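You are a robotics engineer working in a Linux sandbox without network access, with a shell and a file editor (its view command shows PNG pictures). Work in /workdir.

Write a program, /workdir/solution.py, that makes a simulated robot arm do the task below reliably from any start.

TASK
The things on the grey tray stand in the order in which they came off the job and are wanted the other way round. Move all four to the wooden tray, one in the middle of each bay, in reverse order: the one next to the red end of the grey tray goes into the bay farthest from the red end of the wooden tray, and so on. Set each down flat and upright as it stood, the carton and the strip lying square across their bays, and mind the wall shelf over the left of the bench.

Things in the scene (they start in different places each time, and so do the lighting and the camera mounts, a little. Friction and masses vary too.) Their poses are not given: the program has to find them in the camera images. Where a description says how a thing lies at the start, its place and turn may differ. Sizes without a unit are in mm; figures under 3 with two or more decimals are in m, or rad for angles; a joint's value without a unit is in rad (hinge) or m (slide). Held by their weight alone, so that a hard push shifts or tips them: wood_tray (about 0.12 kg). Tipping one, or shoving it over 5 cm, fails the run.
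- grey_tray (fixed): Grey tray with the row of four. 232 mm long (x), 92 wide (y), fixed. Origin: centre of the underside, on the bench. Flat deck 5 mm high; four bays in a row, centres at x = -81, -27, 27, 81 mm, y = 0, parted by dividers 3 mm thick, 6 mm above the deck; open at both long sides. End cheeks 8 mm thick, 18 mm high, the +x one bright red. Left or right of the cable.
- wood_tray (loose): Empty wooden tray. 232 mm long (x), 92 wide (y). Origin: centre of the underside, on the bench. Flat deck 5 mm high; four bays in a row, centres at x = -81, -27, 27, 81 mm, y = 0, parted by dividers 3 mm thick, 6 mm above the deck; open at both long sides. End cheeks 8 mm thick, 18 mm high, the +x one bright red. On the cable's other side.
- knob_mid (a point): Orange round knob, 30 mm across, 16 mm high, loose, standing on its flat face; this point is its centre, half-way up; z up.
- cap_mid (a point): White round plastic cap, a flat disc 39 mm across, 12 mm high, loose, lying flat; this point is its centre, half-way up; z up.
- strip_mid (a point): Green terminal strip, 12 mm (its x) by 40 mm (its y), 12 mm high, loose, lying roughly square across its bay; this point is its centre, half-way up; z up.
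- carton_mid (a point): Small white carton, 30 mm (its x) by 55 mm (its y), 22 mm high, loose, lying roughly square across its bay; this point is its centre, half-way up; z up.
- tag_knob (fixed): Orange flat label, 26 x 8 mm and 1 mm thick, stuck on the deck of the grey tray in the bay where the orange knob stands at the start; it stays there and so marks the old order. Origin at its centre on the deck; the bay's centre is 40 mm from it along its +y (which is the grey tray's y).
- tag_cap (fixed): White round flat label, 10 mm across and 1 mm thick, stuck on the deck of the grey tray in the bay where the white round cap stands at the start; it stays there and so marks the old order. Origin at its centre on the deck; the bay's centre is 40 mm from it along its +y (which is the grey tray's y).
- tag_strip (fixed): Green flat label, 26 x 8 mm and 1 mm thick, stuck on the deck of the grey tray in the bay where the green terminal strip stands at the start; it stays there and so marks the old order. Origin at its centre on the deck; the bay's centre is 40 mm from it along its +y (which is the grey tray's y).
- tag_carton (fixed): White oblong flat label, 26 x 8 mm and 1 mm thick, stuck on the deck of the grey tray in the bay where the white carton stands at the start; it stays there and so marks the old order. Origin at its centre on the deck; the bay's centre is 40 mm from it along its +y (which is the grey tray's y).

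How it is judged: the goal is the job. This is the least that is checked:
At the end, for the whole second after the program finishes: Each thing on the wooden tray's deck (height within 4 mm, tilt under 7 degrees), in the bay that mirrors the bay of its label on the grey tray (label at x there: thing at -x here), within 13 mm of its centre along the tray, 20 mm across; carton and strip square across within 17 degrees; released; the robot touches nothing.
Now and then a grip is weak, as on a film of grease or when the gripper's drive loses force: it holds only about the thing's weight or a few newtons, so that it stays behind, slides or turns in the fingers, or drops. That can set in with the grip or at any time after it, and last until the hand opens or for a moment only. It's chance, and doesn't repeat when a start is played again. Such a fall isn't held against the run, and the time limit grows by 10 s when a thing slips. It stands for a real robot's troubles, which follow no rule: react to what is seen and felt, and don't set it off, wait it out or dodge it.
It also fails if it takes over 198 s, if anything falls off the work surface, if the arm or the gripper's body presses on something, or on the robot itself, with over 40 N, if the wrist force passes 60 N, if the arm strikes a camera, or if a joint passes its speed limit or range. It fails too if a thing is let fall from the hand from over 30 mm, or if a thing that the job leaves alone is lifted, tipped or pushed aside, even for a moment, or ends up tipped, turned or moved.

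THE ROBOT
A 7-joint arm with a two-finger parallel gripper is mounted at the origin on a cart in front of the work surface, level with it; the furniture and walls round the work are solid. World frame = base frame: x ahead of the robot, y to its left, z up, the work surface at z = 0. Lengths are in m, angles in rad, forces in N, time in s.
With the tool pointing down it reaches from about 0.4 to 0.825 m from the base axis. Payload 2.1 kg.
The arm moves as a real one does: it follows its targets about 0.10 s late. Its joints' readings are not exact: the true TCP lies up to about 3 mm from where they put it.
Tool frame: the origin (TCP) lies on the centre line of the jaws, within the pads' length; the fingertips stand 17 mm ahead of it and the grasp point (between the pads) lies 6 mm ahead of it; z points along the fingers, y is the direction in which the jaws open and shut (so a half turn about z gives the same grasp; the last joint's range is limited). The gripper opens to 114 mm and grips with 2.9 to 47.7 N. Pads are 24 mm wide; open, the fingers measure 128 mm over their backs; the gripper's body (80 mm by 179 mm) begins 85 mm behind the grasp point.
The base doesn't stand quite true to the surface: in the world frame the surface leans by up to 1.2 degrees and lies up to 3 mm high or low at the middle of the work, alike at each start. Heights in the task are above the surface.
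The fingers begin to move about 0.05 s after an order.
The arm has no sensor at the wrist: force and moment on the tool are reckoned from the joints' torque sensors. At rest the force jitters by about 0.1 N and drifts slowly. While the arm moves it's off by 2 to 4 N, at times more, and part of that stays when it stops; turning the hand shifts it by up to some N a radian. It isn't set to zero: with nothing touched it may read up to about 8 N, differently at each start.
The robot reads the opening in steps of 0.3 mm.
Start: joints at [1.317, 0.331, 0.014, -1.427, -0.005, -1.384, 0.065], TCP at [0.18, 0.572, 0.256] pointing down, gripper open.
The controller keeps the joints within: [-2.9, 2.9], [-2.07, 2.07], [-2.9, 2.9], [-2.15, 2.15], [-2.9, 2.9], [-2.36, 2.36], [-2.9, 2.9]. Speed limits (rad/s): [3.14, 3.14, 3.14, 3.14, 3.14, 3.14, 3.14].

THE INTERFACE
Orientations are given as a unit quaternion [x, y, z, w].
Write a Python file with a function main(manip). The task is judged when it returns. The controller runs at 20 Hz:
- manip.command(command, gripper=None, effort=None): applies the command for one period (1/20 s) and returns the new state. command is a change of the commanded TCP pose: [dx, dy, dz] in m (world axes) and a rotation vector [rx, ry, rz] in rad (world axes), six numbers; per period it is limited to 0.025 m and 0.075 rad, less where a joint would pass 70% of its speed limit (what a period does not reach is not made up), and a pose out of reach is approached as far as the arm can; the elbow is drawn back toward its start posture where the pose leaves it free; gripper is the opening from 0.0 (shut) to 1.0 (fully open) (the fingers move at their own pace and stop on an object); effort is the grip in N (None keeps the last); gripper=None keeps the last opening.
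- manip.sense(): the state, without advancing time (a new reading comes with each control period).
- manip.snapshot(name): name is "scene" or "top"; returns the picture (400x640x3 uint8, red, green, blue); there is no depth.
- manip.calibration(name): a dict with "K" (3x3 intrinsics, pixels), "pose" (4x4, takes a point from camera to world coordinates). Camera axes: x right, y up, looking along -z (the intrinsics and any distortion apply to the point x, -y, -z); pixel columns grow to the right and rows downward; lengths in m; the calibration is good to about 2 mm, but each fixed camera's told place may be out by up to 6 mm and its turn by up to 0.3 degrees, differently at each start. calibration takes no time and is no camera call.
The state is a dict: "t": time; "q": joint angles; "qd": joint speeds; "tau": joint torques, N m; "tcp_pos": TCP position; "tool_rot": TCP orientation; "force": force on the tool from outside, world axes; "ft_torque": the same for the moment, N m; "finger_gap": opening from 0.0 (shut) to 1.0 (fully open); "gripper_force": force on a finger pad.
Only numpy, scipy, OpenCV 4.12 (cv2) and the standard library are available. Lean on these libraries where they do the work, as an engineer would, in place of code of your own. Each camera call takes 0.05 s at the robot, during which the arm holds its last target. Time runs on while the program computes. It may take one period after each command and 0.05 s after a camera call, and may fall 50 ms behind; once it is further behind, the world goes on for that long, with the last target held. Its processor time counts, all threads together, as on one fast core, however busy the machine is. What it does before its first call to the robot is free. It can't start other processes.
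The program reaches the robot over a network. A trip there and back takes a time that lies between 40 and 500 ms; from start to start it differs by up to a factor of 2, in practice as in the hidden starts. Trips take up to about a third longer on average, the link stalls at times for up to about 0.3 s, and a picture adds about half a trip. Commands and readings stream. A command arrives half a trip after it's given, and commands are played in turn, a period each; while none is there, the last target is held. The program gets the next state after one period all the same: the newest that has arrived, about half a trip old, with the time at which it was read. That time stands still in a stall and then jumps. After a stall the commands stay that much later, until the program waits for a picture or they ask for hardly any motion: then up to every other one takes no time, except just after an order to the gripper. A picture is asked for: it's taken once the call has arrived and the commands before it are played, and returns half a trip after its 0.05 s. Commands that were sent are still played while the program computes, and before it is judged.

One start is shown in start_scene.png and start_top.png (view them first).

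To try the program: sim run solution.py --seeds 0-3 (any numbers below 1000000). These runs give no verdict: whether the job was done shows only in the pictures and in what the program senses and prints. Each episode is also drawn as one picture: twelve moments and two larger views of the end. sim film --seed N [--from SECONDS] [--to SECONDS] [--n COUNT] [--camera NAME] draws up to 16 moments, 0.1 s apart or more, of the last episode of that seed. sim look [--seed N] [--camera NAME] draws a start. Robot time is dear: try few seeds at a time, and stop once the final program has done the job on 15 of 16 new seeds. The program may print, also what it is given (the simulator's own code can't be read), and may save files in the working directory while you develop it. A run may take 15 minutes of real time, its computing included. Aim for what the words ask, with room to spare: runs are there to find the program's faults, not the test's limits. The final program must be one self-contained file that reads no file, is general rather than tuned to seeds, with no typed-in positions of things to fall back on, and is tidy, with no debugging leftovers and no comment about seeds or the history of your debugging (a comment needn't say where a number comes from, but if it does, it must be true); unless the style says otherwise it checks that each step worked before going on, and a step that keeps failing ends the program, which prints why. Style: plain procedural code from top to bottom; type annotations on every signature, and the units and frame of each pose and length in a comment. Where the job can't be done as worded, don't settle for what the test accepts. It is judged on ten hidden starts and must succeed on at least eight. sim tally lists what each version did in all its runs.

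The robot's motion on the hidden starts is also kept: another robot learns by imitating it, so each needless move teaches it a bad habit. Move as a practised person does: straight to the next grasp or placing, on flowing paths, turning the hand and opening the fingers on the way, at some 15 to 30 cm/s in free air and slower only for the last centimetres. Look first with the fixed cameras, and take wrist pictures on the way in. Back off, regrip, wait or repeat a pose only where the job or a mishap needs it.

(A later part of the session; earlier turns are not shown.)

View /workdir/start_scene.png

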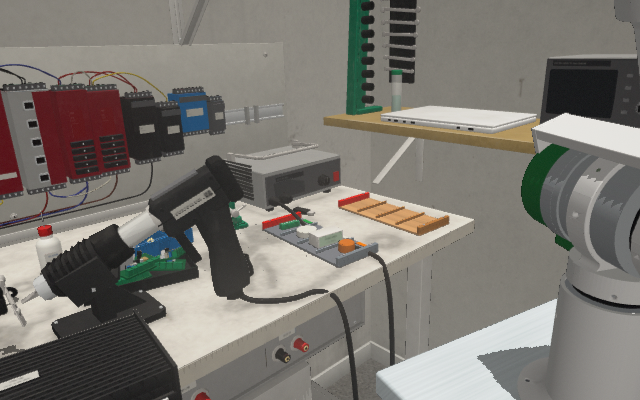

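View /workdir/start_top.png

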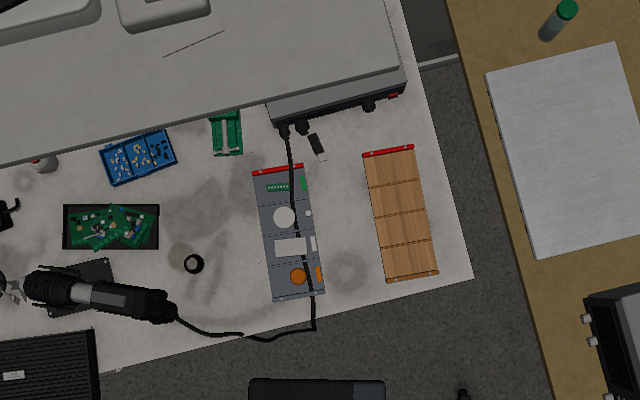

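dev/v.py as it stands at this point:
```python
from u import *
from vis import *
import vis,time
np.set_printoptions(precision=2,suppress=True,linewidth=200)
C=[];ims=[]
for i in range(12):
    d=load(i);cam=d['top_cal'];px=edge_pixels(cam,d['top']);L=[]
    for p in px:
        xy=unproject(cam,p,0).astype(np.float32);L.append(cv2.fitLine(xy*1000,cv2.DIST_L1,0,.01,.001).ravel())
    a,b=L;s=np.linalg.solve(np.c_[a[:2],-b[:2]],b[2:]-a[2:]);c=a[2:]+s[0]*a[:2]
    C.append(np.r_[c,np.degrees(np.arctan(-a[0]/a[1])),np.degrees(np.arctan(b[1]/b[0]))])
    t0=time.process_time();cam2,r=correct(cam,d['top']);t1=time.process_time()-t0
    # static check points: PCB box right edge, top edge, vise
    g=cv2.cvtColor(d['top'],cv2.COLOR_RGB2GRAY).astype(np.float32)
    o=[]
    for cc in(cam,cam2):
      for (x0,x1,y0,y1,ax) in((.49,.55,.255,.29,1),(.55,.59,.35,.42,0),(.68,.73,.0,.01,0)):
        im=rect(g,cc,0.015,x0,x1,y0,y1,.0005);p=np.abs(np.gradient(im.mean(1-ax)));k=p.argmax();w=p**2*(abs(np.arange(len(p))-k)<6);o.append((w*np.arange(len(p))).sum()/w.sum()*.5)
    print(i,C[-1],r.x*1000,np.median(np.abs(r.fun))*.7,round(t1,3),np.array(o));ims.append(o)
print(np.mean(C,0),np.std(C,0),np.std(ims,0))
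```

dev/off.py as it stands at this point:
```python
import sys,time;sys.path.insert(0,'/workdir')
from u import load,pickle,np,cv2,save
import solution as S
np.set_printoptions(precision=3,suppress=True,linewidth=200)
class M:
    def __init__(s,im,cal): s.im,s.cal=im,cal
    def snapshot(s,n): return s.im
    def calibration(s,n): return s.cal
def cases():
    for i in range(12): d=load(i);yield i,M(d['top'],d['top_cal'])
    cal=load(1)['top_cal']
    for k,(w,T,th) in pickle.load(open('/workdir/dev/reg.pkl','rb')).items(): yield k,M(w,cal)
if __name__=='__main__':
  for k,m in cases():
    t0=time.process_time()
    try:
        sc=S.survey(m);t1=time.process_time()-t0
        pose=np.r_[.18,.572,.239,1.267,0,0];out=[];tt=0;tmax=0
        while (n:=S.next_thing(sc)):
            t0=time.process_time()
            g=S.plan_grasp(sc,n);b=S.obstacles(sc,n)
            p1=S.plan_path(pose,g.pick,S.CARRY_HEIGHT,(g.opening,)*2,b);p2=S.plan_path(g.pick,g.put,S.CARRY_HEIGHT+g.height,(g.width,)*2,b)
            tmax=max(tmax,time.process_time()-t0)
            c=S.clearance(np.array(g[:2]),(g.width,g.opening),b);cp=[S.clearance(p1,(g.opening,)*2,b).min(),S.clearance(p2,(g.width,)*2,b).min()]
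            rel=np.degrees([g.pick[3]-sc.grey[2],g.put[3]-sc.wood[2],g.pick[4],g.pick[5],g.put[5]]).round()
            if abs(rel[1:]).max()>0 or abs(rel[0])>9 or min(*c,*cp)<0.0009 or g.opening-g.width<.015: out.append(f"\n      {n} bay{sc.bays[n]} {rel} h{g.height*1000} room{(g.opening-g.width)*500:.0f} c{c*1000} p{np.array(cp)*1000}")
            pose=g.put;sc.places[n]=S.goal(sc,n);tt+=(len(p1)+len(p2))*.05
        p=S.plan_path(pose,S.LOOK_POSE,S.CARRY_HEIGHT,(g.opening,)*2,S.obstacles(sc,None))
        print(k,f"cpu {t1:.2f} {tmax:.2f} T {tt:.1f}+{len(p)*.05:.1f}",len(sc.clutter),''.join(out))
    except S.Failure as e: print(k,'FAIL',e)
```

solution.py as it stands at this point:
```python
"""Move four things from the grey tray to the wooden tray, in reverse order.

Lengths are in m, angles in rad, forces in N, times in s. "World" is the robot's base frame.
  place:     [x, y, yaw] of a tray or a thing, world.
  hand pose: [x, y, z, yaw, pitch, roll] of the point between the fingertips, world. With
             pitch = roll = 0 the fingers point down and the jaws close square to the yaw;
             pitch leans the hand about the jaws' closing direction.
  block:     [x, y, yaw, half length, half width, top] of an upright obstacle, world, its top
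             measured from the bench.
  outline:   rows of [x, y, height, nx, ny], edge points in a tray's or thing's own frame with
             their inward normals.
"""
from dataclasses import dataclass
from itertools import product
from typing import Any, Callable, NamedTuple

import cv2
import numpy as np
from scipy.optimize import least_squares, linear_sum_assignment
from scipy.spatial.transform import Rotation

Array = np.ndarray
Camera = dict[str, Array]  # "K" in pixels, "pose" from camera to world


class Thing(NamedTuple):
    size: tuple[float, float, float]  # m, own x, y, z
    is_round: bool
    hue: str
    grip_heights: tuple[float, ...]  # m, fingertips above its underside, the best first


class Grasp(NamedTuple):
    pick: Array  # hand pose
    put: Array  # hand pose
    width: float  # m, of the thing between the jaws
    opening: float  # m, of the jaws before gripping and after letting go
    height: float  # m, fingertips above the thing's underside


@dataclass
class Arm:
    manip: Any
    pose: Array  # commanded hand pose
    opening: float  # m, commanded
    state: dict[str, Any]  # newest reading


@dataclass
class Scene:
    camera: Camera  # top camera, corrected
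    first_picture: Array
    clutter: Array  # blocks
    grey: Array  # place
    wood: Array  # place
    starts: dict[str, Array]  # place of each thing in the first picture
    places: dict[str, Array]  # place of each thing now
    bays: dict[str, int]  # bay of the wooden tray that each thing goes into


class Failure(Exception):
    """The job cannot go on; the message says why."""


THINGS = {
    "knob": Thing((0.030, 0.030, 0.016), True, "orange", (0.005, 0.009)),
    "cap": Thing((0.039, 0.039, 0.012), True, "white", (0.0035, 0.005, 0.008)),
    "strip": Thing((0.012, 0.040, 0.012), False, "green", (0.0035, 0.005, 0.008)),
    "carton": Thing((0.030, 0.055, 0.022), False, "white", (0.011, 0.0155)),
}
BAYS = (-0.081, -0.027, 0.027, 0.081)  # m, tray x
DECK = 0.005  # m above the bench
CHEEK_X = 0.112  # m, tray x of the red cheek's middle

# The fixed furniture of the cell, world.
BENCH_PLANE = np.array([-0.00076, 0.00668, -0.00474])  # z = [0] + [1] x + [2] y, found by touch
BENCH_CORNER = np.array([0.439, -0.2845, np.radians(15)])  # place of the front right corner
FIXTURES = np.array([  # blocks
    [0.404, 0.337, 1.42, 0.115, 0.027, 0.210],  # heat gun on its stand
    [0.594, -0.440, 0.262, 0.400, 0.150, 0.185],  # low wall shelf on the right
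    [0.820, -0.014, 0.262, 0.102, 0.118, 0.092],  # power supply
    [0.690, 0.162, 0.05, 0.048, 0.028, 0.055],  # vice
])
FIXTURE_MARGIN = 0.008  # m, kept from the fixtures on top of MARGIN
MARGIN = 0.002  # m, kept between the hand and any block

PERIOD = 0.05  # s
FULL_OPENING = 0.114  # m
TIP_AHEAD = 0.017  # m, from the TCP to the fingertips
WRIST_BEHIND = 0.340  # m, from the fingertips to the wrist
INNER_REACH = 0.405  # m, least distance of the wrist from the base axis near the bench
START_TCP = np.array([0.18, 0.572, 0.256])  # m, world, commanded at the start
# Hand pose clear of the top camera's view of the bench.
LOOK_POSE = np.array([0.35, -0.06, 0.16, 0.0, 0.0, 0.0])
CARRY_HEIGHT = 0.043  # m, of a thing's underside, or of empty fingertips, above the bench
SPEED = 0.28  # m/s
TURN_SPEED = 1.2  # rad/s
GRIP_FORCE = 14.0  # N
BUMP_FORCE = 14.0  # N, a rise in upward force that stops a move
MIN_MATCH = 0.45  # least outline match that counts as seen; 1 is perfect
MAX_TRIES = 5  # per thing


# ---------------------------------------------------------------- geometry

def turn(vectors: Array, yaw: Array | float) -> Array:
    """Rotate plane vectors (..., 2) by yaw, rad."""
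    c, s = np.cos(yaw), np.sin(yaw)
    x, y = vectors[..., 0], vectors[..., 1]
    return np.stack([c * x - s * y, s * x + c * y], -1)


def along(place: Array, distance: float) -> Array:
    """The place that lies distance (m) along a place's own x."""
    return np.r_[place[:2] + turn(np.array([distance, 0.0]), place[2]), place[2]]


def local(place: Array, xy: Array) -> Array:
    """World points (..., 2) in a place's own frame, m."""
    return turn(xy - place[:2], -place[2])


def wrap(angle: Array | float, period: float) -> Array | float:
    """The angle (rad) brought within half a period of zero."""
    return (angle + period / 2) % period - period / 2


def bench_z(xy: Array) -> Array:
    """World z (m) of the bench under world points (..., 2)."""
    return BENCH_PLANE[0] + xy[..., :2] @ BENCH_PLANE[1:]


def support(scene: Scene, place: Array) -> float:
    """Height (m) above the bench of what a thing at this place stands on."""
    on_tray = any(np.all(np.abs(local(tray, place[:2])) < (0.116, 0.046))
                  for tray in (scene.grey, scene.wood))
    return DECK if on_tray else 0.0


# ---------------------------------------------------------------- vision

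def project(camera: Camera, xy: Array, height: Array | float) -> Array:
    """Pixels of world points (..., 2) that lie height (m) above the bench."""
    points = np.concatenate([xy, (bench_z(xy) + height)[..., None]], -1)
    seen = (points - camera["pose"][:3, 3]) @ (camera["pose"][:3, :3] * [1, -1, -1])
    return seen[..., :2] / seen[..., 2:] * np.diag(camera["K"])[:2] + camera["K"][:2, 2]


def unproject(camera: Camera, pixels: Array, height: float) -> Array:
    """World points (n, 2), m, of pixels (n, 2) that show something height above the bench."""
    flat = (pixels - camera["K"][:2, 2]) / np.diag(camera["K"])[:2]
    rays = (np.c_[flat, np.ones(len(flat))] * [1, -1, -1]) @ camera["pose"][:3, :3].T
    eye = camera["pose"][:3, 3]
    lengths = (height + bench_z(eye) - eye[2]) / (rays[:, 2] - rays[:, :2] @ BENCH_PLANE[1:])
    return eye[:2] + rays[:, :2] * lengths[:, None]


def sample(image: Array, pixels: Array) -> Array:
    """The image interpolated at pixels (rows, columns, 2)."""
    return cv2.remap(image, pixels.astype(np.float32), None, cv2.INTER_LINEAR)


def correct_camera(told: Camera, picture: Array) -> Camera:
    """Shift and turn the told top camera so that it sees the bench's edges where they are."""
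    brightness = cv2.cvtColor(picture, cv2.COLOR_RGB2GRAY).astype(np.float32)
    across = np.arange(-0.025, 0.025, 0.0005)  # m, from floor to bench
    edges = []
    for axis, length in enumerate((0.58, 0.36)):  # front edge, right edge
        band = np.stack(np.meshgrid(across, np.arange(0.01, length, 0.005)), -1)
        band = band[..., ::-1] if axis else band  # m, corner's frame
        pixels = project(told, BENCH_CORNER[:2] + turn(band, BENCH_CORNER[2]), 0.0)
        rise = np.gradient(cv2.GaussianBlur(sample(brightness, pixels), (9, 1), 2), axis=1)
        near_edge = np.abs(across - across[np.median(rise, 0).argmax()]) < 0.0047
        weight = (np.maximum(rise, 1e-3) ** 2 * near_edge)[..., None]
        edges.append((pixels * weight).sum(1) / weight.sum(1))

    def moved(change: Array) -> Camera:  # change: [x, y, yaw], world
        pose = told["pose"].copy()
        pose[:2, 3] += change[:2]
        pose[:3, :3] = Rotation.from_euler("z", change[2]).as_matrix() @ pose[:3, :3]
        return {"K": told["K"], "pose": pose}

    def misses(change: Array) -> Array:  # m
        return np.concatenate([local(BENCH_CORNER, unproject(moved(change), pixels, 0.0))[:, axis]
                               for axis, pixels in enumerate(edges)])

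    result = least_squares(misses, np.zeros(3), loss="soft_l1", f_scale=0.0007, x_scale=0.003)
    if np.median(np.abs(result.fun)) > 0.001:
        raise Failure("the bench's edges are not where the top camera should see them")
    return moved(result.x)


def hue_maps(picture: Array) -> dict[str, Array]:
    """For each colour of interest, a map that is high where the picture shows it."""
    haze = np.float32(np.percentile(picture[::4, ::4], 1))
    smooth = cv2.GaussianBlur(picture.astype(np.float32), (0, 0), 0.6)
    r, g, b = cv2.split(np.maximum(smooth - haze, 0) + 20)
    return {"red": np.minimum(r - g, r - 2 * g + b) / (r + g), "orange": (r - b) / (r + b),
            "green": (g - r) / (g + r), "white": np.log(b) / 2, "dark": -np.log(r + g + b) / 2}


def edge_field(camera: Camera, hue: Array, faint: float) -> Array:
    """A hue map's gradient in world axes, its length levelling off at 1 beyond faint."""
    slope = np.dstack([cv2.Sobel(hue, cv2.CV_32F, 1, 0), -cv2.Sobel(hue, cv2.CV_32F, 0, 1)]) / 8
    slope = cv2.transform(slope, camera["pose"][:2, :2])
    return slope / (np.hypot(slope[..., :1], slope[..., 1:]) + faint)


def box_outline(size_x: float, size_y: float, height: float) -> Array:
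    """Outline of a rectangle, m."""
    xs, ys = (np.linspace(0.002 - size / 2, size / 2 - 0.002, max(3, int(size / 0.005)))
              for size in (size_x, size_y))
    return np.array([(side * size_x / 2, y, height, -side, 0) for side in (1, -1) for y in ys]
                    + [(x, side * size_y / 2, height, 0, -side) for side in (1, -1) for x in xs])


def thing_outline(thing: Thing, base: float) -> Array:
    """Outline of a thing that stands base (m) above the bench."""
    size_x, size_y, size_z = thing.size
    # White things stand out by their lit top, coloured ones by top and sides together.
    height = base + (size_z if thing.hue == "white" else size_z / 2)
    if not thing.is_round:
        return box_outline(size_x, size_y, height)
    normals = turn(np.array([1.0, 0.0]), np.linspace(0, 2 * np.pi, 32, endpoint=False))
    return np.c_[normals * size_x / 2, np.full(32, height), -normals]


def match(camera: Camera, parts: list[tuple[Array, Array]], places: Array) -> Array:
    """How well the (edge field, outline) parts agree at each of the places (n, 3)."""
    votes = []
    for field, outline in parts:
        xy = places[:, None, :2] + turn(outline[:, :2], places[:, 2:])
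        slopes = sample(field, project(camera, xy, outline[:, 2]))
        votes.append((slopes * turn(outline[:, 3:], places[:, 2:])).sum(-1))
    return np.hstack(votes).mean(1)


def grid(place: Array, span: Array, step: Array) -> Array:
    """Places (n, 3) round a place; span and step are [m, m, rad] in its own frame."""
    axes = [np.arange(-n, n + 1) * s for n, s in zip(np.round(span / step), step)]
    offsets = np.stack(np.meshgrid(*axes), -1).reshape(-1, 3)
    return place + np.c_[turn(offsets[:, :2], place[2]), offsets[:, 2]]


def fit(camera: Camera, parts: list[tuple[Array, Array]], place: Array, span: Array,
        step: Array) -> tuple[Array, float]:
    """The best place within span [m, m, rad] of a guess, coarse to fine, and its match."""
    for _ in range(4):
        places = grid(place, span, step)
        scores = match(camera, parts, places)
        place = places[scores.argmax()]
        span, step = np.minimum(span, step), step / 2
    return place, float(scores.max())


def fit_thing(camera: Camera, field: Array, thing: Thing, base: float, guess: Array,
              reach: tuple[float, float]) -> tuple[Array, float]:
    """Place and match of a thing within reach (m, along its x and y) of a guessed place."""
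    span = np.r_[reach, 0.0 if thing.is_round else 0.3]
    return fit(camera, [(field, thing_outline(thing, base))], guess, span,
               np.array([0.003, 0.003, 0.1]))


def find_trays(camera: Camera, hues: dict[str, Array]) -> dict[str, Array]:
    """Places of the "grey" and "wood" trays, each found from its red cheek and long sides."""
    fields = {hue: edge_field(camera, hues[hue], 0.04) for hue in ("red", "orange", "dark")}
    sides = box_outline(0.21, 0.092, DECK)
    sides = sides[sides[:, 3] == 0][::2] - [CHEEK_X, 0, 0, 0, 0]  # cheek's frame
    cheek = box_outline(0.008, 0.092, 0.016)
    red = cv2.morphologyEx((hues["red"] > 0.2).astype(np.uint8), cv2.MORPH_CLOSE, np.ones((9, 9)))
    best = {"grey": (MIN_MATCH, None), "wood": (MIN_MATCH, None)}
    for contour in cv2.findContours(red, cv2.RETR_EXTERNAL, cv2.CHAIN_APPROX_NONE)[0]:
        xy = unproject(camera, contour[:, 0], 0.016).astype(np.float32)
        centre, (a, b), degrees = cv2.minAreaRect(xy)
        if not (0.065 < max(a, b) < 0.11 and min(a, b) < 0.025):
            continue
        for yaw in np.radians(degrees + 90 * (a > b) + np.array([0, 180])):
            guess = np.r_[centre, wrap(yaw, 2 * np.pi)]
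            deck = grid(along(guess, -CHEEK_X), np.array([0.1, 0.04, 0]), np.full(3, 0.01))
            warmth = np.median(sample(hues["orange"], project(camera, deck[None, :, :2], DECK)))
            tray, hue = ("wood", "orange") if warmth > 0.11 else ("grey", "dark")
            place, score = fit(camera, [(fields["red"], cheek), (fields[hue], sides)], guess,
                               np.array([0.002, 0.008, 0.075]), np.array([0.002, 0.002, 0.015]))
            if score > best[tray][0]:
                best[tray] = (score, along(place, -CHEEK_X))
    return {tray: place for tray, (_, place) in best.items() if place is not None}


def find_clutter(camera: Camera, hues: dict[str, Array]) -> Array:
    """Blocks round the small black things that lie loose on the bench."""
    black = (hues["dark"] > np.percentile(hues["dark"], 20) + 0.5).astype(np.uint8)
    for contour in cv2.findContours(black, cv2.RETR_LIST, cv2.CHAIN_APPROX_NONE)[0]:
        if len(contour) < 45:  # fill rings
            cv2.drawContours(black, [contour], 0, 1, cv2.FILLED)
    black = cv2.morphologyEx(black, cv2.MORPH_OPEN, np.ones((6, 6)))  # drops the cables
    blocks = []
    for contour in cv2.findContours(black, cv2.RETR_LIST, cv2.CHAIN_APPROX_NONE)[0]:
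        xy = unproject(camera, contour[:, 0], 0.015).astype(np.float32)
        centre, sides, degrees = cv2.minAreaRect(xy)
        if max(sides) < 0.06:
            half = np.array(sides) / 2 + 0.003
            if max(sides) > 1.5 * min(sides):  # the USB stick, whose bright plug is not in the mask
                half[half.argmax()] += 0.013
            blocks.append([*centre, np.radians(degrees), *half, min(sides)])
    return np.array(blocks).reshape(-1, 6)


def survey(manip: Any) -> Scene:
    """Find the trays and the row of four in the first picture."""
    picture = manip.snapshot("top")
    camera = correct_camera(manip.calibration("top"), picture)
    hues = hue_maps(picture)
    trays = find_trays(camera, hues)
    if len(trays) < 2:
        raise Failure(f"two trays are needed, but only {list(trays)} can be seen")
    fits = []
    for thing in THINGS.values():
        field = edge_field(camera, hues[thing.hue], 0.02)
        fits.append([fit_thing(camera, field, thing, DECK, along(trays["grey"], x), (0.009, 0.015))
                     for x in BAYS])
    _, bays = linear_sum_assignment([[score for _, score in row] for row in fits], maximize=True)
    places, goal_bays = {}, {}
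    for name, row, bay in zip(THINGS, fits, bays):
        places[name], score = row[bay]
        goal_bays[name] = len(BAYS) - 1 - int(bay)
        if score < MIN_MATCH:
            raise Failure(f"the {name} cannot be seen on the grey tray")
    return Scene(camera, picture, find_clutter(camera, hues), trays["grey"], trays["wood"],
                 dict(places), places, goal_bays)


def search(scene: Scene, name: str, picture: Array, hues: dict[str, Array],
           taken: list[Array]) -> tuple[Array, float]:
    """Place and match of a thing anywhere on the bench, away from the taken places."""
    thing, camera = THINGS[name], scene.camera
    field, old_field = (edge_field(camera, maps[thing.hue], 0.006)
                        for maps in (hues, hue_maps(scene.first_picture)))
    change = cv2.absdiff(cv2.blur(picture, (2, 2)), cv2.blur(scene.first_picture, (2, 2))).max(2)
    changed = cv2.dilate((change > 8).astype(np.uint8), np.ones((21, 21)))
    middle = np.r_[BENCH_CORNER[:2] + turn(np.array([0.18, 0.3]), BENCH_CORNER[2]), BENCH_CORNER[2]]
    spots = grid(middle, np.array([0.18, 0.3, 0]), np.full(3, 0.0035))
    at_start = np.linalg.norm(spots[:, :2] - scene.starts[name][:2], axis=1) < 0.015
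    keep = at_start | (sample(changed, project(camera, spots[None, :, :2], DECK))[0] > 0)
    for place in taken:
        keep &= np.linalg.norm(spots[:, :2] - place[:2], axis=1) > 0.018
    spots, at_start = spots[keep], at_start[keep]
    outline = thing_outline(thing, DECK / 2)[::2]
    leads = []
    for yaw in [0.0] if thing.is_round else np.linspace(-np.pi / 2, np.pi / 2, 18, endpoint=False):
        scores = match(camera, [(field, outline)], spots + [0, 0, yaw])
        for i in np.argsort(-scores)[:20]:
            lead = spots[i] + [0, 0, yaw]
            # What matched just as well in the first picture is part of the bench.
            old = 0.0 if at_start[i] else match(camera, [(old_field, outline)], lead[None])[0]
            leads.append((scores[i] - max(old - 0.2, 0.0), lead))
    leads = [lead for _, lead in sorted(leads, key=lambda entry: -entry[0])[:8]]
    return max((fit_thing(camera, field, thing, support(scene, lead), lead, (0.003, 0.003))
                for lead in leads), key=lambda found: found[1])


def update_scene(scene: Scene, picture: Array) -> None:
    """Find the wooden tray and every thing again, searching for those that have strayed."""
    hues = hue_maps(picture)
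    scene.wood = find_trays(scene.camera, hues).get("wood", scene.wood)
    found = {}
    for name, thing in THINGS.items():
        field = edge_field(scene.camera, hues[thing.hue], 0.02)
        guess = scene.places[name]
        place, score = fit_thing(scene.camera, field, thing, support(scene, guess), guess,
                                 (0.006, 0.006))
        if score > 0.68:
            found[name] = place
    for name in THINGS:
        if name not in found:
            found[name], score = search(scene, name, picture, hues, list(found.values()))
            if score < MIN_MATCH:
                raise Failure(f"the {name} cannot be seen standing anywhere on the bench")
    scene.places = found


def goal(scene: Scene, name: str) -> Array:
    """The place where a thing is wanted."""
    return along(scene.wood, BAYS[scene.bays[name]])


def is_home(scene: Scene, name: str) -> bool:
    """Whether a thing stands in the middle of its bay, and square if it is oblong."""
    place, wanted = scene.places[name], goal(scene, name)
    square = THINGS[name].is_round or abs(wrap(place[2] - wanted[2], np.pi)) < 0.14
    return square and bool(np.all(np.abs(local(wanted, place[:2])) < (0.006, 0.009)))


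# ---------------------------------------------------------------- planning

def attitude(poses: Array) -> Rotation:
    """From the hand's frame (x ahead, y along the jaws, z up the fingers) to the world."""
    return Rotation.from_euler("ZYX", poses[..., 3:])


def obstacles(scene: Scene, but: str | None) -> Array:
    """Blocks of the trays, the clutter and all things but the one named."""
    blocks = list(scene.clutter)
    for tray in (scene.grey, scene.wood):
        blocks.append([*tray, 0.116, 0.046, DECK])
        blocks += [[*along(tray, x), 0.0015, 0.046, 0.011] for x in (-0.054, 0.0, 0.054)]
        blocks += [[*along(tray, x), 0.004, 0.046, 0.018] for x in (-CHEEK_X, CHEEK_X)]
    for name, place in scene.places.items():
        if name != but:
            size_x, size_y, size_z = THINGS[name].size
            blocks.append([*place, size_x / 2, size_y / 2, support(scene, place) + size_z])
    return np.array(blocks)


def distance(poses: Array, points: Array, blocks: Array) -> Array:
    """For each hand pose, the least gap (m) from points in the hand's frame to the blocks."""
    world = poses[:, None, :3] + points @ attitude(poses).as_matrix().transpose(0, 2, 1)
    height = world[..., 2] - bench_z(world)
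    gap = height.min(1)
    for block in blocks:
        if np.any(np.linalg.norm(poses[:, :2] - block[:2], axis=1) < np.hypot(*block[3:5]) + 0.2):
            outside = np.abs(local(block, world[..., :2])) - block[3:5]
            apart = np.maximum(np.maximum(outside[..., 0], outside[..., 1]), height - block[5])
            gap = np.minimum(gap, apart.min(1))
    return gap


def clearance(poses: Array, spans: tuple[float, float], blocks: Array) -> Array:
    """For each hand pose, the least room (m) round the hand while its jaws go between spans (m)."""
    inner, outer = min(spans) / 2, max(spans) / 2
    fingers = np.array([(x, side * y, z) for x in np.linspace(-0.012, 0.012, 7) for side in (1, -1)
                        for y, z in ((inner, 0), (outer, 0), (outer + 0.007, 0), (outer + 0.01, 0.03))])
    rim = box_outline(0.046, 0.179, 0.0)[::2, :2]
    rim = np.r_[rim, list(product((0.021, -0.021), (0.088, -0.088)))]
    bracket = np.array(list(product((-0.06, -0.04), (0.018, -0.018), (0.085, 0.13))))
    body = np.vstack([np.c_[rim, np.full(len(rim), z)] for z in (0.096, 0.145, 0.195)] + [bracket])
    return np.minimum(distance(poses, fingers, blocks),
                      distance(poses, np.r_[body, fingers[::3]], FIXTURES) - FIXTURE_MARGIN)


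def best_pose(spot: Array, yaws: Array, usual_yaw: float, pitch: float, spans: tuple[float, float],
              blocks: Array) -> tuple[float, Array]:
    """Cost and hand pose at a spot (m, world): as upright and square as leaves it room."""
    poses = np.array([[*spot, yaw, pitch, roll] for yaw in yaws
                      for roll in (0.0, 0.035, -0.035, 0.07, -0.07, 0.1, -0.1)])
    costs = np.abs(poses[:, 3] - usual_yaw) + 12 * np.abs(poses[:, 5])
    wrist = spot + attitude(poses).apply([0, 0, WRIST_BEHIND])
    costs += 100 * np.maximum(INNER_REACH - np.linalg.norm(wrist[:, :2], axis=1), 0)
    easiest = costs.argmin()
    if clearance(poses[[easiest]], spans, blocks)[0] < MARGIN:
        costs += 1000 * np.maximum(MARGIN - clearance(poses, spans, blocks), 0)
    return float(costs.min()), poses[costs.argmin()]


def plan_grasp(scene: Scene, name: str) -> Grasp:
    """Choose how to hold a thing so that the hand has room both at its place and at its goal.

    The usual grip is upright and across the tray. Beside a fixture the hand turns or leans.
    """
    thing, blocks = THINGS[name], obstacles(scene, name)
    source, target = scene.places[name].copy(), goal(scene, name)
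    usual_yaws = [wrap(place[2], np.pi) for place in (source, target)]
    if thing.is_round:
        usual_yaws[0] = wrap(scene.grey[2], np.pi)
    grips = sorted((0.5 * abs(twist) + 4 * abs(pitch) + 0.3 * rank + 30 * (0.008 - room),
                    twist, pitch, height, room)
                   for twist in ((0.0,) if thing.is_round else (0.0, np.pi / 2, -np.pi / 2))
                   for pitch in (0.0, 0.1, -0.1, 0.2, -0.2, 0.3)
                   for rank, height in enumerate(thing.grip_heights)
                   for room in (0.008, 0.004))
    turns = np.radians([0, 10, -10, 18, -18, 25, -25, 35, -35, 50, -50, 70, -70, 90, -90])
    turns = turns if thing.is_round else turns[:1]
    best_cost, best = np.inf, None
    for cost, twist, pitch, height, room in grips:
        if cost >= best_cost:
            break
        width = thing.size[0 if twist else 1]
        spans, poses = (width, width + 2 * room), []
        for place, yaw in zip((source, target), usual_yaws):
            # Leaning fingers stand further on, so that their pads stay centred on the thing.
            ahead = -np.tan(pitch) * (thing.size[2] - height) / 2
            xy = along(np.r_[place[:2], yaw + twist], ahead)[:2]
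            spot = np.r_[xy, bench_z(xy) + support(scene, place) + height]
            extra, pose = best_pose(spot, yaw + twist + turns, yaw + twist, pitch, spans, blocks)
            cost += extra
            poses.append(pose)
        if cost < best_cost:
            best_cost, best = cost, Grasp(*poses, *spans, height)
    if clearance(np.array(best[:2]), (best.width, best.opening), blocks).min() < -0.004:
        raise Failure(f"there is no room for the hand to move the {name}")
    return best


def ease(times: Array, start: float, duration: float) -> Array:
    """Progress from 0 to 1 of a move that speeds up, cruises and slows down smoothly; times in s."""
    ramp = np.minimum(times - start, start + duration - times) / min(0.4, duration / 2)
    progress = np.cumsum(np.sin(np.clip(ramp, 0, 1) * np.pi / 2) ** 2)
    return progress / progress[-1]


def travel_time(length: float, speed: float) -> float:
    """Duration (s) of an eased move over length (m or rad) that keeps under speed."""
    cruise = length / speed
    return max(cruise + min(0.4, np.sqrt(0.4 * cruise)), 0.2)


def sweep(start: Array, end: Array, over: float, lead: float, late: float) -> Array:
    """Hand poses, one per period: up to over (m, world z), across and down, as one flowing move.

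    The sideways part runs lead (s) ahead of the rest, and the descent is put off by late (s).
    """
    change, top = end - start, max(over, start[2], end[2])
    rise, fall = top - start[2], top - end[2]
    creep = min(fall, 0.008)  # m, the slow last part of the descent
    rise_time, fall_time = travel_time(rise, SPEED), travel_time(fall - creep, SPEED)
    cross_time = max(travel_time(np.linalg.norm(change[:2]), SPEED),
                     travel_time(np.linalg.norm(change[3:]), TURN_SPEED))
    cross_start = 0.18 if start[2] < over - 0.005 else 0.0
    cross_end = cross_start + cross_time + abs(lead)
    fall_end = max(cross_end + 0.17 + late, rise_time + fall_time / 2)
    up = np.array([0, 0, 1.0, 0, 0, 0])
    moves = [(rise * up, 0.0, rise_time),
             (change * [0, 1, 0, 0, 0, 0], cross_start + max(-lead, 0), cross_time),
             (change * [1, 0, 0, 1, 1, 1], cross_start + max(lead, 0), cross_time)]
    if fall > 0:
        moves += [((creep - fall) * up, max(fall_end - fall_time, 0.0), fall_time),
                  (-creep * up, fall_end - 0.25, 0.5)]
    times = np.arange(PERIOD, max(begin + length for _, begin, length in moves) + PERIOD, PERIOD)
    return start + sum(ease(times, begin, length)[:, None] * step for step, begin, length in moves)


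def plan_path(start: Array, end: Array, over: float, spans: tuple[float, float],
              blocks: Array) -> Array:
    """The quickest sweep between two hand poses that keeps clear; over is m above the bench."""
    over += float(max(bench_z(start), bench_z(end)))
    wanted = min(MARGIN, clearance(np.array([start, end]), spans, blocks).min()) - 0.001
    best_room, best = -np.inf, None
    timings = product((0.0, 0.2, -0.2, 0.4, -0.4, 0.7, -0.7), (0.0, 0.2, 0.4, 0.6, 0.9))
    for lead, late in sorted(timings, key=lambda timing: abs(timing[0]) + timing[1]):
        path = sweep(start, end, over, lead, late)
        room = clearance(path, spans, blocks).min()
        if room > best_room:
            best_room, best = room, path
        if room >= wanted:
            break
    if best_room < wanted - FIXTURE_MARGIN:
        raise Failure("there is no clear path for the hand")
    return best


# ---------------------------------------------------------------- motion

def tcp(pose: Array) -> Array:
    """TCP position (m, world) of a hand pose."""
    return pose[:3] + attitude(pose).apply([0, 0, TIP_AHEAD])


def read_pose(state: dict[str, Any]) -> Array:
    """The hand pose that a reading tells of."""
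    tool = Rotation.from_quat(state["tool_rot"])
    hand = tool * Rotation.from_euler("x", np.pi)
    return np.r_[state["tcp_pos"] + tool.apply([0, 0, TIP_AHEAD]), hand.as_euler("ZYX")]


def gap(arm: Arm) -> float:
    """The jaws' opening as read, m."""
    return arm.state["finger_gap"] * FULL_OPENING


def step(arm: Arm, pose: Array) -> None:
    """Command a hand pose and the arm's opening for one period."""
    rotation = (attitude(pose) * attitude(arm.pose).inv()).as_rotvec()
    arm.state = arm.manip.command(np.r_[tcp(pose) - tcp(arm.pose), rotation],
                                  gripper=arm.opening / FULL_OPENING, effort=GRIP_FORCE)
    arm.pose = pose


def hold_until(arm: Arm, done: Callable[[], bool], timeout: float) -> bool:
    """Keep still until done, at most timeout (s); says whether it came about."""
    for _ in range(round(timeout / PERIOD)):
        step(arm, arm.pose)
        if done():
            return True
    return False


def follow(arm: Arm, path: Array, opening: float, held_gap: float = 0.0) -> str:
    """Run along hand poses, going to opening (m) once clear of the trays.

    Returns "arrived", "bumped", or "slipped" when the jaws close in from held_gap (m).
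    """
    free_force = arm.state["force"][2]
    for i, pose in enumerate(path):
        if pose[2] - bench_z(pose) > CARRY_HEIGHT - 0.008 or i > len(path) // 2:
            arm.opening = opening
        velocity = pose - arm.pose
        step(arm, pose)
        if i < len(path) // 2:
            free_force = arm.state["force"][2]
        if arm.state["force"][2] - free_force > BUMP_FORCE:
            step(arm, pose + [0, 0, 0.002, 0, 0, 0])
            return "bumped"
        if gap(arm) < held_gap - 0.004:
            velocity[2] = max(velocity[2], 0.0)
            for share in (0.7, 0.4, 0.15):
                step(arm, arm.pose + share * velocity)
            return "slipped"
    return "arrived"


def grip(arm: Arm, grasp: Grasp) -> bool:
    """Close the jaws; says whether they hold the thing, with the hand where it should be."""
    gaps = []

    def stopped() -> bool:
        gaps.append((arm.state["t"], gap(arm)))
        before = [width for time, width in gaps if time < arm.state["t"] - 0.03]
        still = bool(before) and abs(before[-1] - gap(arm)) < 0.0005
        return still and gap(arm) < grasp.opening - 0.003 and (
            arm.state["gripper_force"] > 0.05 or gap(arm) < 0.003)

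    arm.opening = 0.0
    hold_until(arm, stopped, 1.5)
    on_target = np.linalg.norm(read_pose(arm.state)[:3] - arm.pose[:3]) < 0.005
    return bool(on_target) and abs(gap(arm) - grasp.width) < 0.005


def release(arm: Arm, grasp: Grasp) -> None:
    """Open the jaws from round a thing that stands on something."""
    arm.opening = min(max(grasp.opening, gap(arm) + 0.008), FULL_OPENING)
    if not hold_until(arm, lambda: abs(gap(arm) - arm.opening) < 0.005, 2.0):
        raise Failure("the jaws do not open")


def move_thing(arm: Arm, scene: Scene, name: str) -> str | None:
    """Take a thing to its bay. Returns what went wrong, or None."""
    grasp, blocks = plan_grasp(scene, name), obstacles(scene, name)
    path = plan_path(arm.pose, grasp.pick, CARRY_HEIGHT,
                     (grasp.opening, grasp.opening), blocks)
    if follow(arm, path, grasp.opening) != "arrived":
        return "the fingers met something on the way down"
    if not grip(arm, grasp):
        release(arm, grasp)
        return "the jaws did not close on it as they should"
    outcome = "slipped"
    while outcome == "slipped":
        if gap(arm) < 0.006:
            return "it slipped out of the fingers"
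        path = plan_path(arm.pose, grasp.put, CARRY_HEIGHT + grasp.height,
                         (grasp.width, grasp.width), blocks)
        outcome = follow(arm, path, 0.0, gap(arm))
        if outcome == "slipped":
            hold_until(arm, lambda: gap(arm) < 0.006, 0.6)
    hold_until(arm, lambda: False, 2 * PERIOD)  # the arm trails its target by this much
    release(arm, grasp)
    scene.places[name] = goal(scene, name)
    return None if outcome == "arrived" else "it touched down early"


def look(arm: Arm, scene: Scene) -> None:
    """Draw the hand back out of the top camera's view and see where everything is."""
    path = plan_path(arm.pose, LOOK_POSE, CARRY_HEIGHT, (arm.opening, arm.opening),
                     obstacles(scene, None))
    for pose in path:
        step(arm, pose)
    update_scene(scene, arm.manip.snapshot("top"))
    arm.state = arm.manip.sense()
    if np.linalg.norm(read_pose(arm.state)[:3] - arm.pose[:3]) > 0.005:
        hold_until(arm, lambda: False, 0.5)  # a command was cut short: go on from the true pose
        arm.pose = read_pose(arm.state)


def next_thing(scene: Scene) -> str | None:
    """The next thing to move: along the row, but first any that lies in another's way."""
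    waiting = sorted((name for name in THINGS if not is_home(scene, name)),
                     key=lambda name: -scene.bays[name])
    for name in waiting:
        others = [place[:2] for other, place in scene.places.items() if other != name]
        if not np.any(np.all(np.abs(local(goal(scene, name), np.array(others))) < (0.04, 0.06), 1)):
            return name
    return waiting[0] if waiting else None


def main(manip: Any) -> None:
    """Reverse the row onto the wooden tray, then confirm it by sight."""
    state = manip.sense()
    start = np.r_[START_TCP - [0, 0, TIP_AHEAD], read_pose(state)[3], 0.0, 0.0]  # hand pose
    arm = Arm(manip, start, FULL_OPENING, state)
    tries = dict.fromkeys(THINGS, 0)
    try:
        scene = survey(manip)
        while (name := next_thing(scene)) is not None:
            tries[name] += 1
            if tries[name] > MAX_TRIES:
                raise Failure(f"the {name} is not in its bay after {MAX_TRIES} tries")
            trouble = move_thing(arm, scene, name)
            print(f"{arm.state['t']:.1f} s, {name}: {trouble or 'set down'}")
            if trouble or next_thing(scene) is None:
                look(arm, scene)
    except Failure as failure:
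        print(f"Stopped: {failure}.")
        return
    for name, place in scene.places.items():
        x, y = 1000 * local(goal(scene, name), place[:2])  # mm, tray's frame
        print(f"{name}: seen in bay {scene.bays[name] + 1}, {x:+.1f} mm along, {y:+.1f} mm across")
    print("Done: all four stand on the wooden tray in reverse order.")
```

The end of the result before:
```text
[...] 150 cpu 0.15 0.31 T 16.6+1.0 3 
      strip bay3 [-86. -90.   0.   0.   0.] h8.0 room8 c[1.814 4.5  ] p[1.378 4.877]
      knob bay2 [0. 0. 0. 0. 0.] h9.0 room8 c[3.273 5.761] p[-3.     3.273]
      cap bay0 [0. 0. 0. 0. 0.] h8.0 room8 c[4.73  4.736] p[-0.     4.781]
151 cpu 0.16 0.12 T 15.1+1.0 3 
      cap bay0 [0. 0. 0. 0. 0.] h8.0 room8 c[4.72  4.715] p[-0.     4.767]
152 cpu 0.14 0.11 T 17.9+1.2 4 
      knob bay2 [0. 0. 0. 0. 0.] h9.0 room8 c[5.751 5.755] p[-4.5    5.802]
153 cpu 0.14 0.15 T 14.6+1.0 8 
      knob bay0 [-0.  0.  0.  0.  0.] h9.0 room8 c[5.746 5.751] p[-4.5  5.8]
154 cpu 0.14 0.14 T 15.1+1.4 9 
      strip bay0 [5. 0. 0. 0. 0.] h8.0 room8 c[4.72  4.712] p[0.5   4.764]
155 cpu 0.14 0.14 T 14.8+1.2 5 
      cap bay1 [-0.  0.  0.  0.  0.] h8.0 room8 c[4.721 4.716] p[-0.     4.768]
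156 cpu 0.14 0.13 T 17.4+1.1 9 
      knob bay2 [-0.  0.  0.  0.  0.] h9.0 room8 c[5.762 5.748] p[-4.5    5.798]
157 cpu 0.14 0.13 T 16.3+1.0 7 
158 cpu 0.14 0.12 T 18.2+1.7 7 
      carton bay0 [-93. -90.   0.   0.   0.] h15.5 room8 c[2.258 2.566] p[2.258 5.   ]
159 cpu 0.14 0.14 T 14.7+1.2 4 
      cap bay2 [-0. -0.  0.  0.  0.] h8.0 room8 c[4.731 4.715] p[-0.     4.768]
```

```bash
cd /workdir; python3 - <<'E'
s=open('solution.py').read()
def rep(a,b):
    global s
    assert s.count(a)==1,a
    s=s.replace(a,b)
rep("    gap = height.min(1)\n","    least = np.full(len(poses), np.inf)\n")
rep("            gap = np.minimum(gap, apart.min(1))\n    return gap","            least = np.minimum(least, apart.min(1))\n    return least")
rep('''Blocks of the trays, the clutter and all things but the one named."""
    blocks = list(scene.clutter)''','''Blocks of the bench, the trays, the clutter and all things but the one named."""
    blocks = [[*BENCH_CORNER, 1.0, 1.0, 0.0], *scene.clutter]''')
rep('''over: float, spans: tuple[float, float],
              blocks: Array) -> Array:
    """The quickest sweep between two hand poses that keeps clear; over is m above the bench."""
    over += float(max(bench_z(start), bench_z(end)))
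    wanted = min(MARGIN, clearance(np.array([start, end]), spans, blocks).min()) - 0.001
''','''over: float, openings: tuple[float, float],
              blocks: Array) -> Array:
    """The quickest sweep between two hand poses that keeps clear.

    over is m above the bench; openings (m) are those of the jaws at the start and at the end.
    """
    def room_along(poses: Array) -> float:  # m
        return min(clearance(half, (opening, opening), blocks).min()
                   for half, opening in zip(np.array_split(poses, 2), openings))

    over += float(max(bench_z(start), bench_z(end)))
    wanted = min(MARGIN, room_along(np.array([start, end]))) - 0.001
''')
rep("        room = clearance(path, spans, blocks).min()\n","        room = room_along(path)\n")
rep('''CARRY_HEIGHT,
                     (grasp.opening, grasp.opening), blocks)''','''CARRY_HEIGHT, (arm.opening, grasp.opening), blocks)''')
rep('''def find_clutter(camera: Camera, hues: dict[str, Array]) -> Array:
    """Blocks round the small black things that lie loose on the bench."""''','''def find_clutter(camera: Camera, hues: dict[str, Array], trays: list[Array]) -> Array:
    """Blocks round the small black things that lie loose on the bench, beside the trays (places)."""''')
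rep("        if max(sides) < 0.06:","        if max(sides) < 0.06 and not on_tray(trays, np.array(centre)):")
rep('''def support(scene: Scene, place: Array) -> float:
    """Height (m) above the bench of what a thing at this place stands on."""
    on_tray = any(np.all(np.abs(local(tray, place[:2])) < (0.116, 0.046))
                  for tray in (scene.grey, scene.wood))
    return DECK if on_tray else 0.0''','''def on_tray(trays: list[Array], xy: Array) -> bool:
    """Whether a world point (m) lies on one of the trays (places)."""
    return any(np.all(np.abs(local(tray, xy)) < (0.116, 0.046)) for tray in trays)


def support(scene: Scene, place: Array) -> float:
    """Height (m) above the bench of what a thing at this place stands on."""
    return DECK if on_tray([scene.grey, scene.wood], place[:2]) else 0.0''')
rep('''    return Scene(camera, picture, find_clutter(camera, hues), trays["grey"], trays["wood"],
                 dict(places), places, goal_bays)''','''    clutter = find_clutter(camera, hues, list(trays.values()))
    return Scene(camera, picture, clutter, trays["grey"], trays["wood"], dict(places), places,
                 goal_bays)''')
open('solution.py','w').write(s)
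s=open('dev/off.py').read()
rep("out=[];tt=0","op=.114;out=[];tt=0")
rep("S.CARRY_HEIGHT,(g.opening,)*2,b);p2","S.CARRY_HEIGHT,(op,g.opening),b);p2")
rep("[S.clearance(p1,(g.opening,)*2,b).min(),","[min(S.clearance(p1[len(p1)//2:],(g.opening,)*2,b).min(),S.clearance(p1[:len(p1)//2],(op,)*2,b).min()),")
rep("pose=g.put;","pose=g.put;op=g.opening;")
rep("or g.opening-g.width<.015","or g.opening-g.width<.015 or g.height!=S.THINGS[n].grip_heights[0]")
open('dev/off.py','w').write(s)
E
cd dev; python3 off.py | grep -B1 -E "^  |FAIL" | grep -v '^--'; cat > v.py <<'E'
from off import *
ims=[]
for k,m in cases():
    if k not in (0,1,2,5,9,10,11,150,151,154,143,127): continue
    sc=S.survey(m);im=cv2.resize(m.im,None,fx=2,fy=2,interpolation=cv2.INTER_CUBIC)
    for b,c in [(b,(255,0,0)) for b in sc.clutter]+[(b,(0,255,255)) for b in S.FIXTURES]:
        P=b[:2]+S.turn(np.array([[1,1],[1,-1],[-1,-1],[-1,1]])*b[3:5],b[2]);cv2.polylines(im,[(S.project(sc.camera,P,min(b[5],.16))*2+.5).astype(np.int32)],True,c)
    ims.append(im[180:680,300:960])
save('m.png',np.vstack([np.hstack(ims[i*3:i*3+3]) for i in range(4)]))
E
python3 v.py
```

View /workdir/pics/m.png

```text
1 cpu 0.16 0.10 T 18.2+2.1 4 
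      carton bay1 [94. 90.  0.  0.  0.] h11.0 room8 c[4.816 4.759] p[4.816 4.805]
      strip bay0 [84. 90.  0.  0.  0.] h3.5 room4 c[3.334 3.333] p[3.334 3.355]
3 cpu 0.15 0.13 T 20.2+2.1 7 
      cap bay1 [ -0. -18.   6.   0.   0.] h3.5 room8 c[2.025 2.094] p[2.025 2.121]
      strip bay0 [86. 90.  0.  0.  0.] h3.5 room8 c[3.286 3.307] p[2.964 3.355]
9 cpu 0.17 0.12 T 17.8+1.3 10 
      carton bay1 [-84. -90.   0.   0.   0.] h11.0 room8 c[3.749 4.774] p[3.749 4.813]
      cap bay0 [ 0. 18.  0.  0.  0.] h3.5 room8 c[3.218 2.84 ] p[3.218 2.84 ]
114 cpu 0.15 0.04 T 17.2+1.1 5 
      knob bay0 [0. 0. 6. 0. 0.] h5.0 room8 c[3.55  3.554] p[3.55  3.603]
121 cpu 0.15 0.07 T 15.5+1.4 1 
      cap bay3 [-0.  0.  0.  0. -2.] h3.5 room8 c[3.223 2.429] p[3.223 2.661]
123 cpu 0.16 0.14 T 16.4+1.2 9 
      strip bay1 [-89. -90.   0.   0.   0.] h3.5 room4 c[3.332 3.332] p[3.332 3.355]
124 cpu 0.17 0.11 T 16.9+1.7 7 
      cap bay1 [  0. -10.   0.   0.   0.] h3.5 room8 c[3.218 3.247] p[3.218 3.288]
      strip bay0 [-86. -90.   0.   0.   0.] h3.5 room4 c[3.34  3.334] p[3.34  3.356]
138 cpu 0.16 0.04 T 15.8+1.2 5 
      cap bay3 [ -0. -18.   0.   0.   0.] h3.5 room8 c[3.214 2.401] p[3.214 2.401]
141 cpu 0.15 0.17 T 20.4+1.4 9 
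      carton bay1 [89. 90.  0.  0.  0.] h11.0 room8 c[4.751 4.5  ] p[4.751 4.803]
      knob bay0 [-0. 35.  0.  0.  0.] h9.0 room4 c[4.262 2.257] p[4.262 1.721]
150 cpu 0.21 0.20 T 16.6+1.0 3 
      strip bay3 [-86. -90.   0.   0.   0.] h3.5 room4 c[1.621 3.331] p[1.621 3.355]
158 cpu 0.14 0.10 T 18.2+1.7 7 
      carton bay0 [-93. -90.   0.   0.   0.] h15.5 room8 c[2.258 2.566] p[2.258 5.   ]
```

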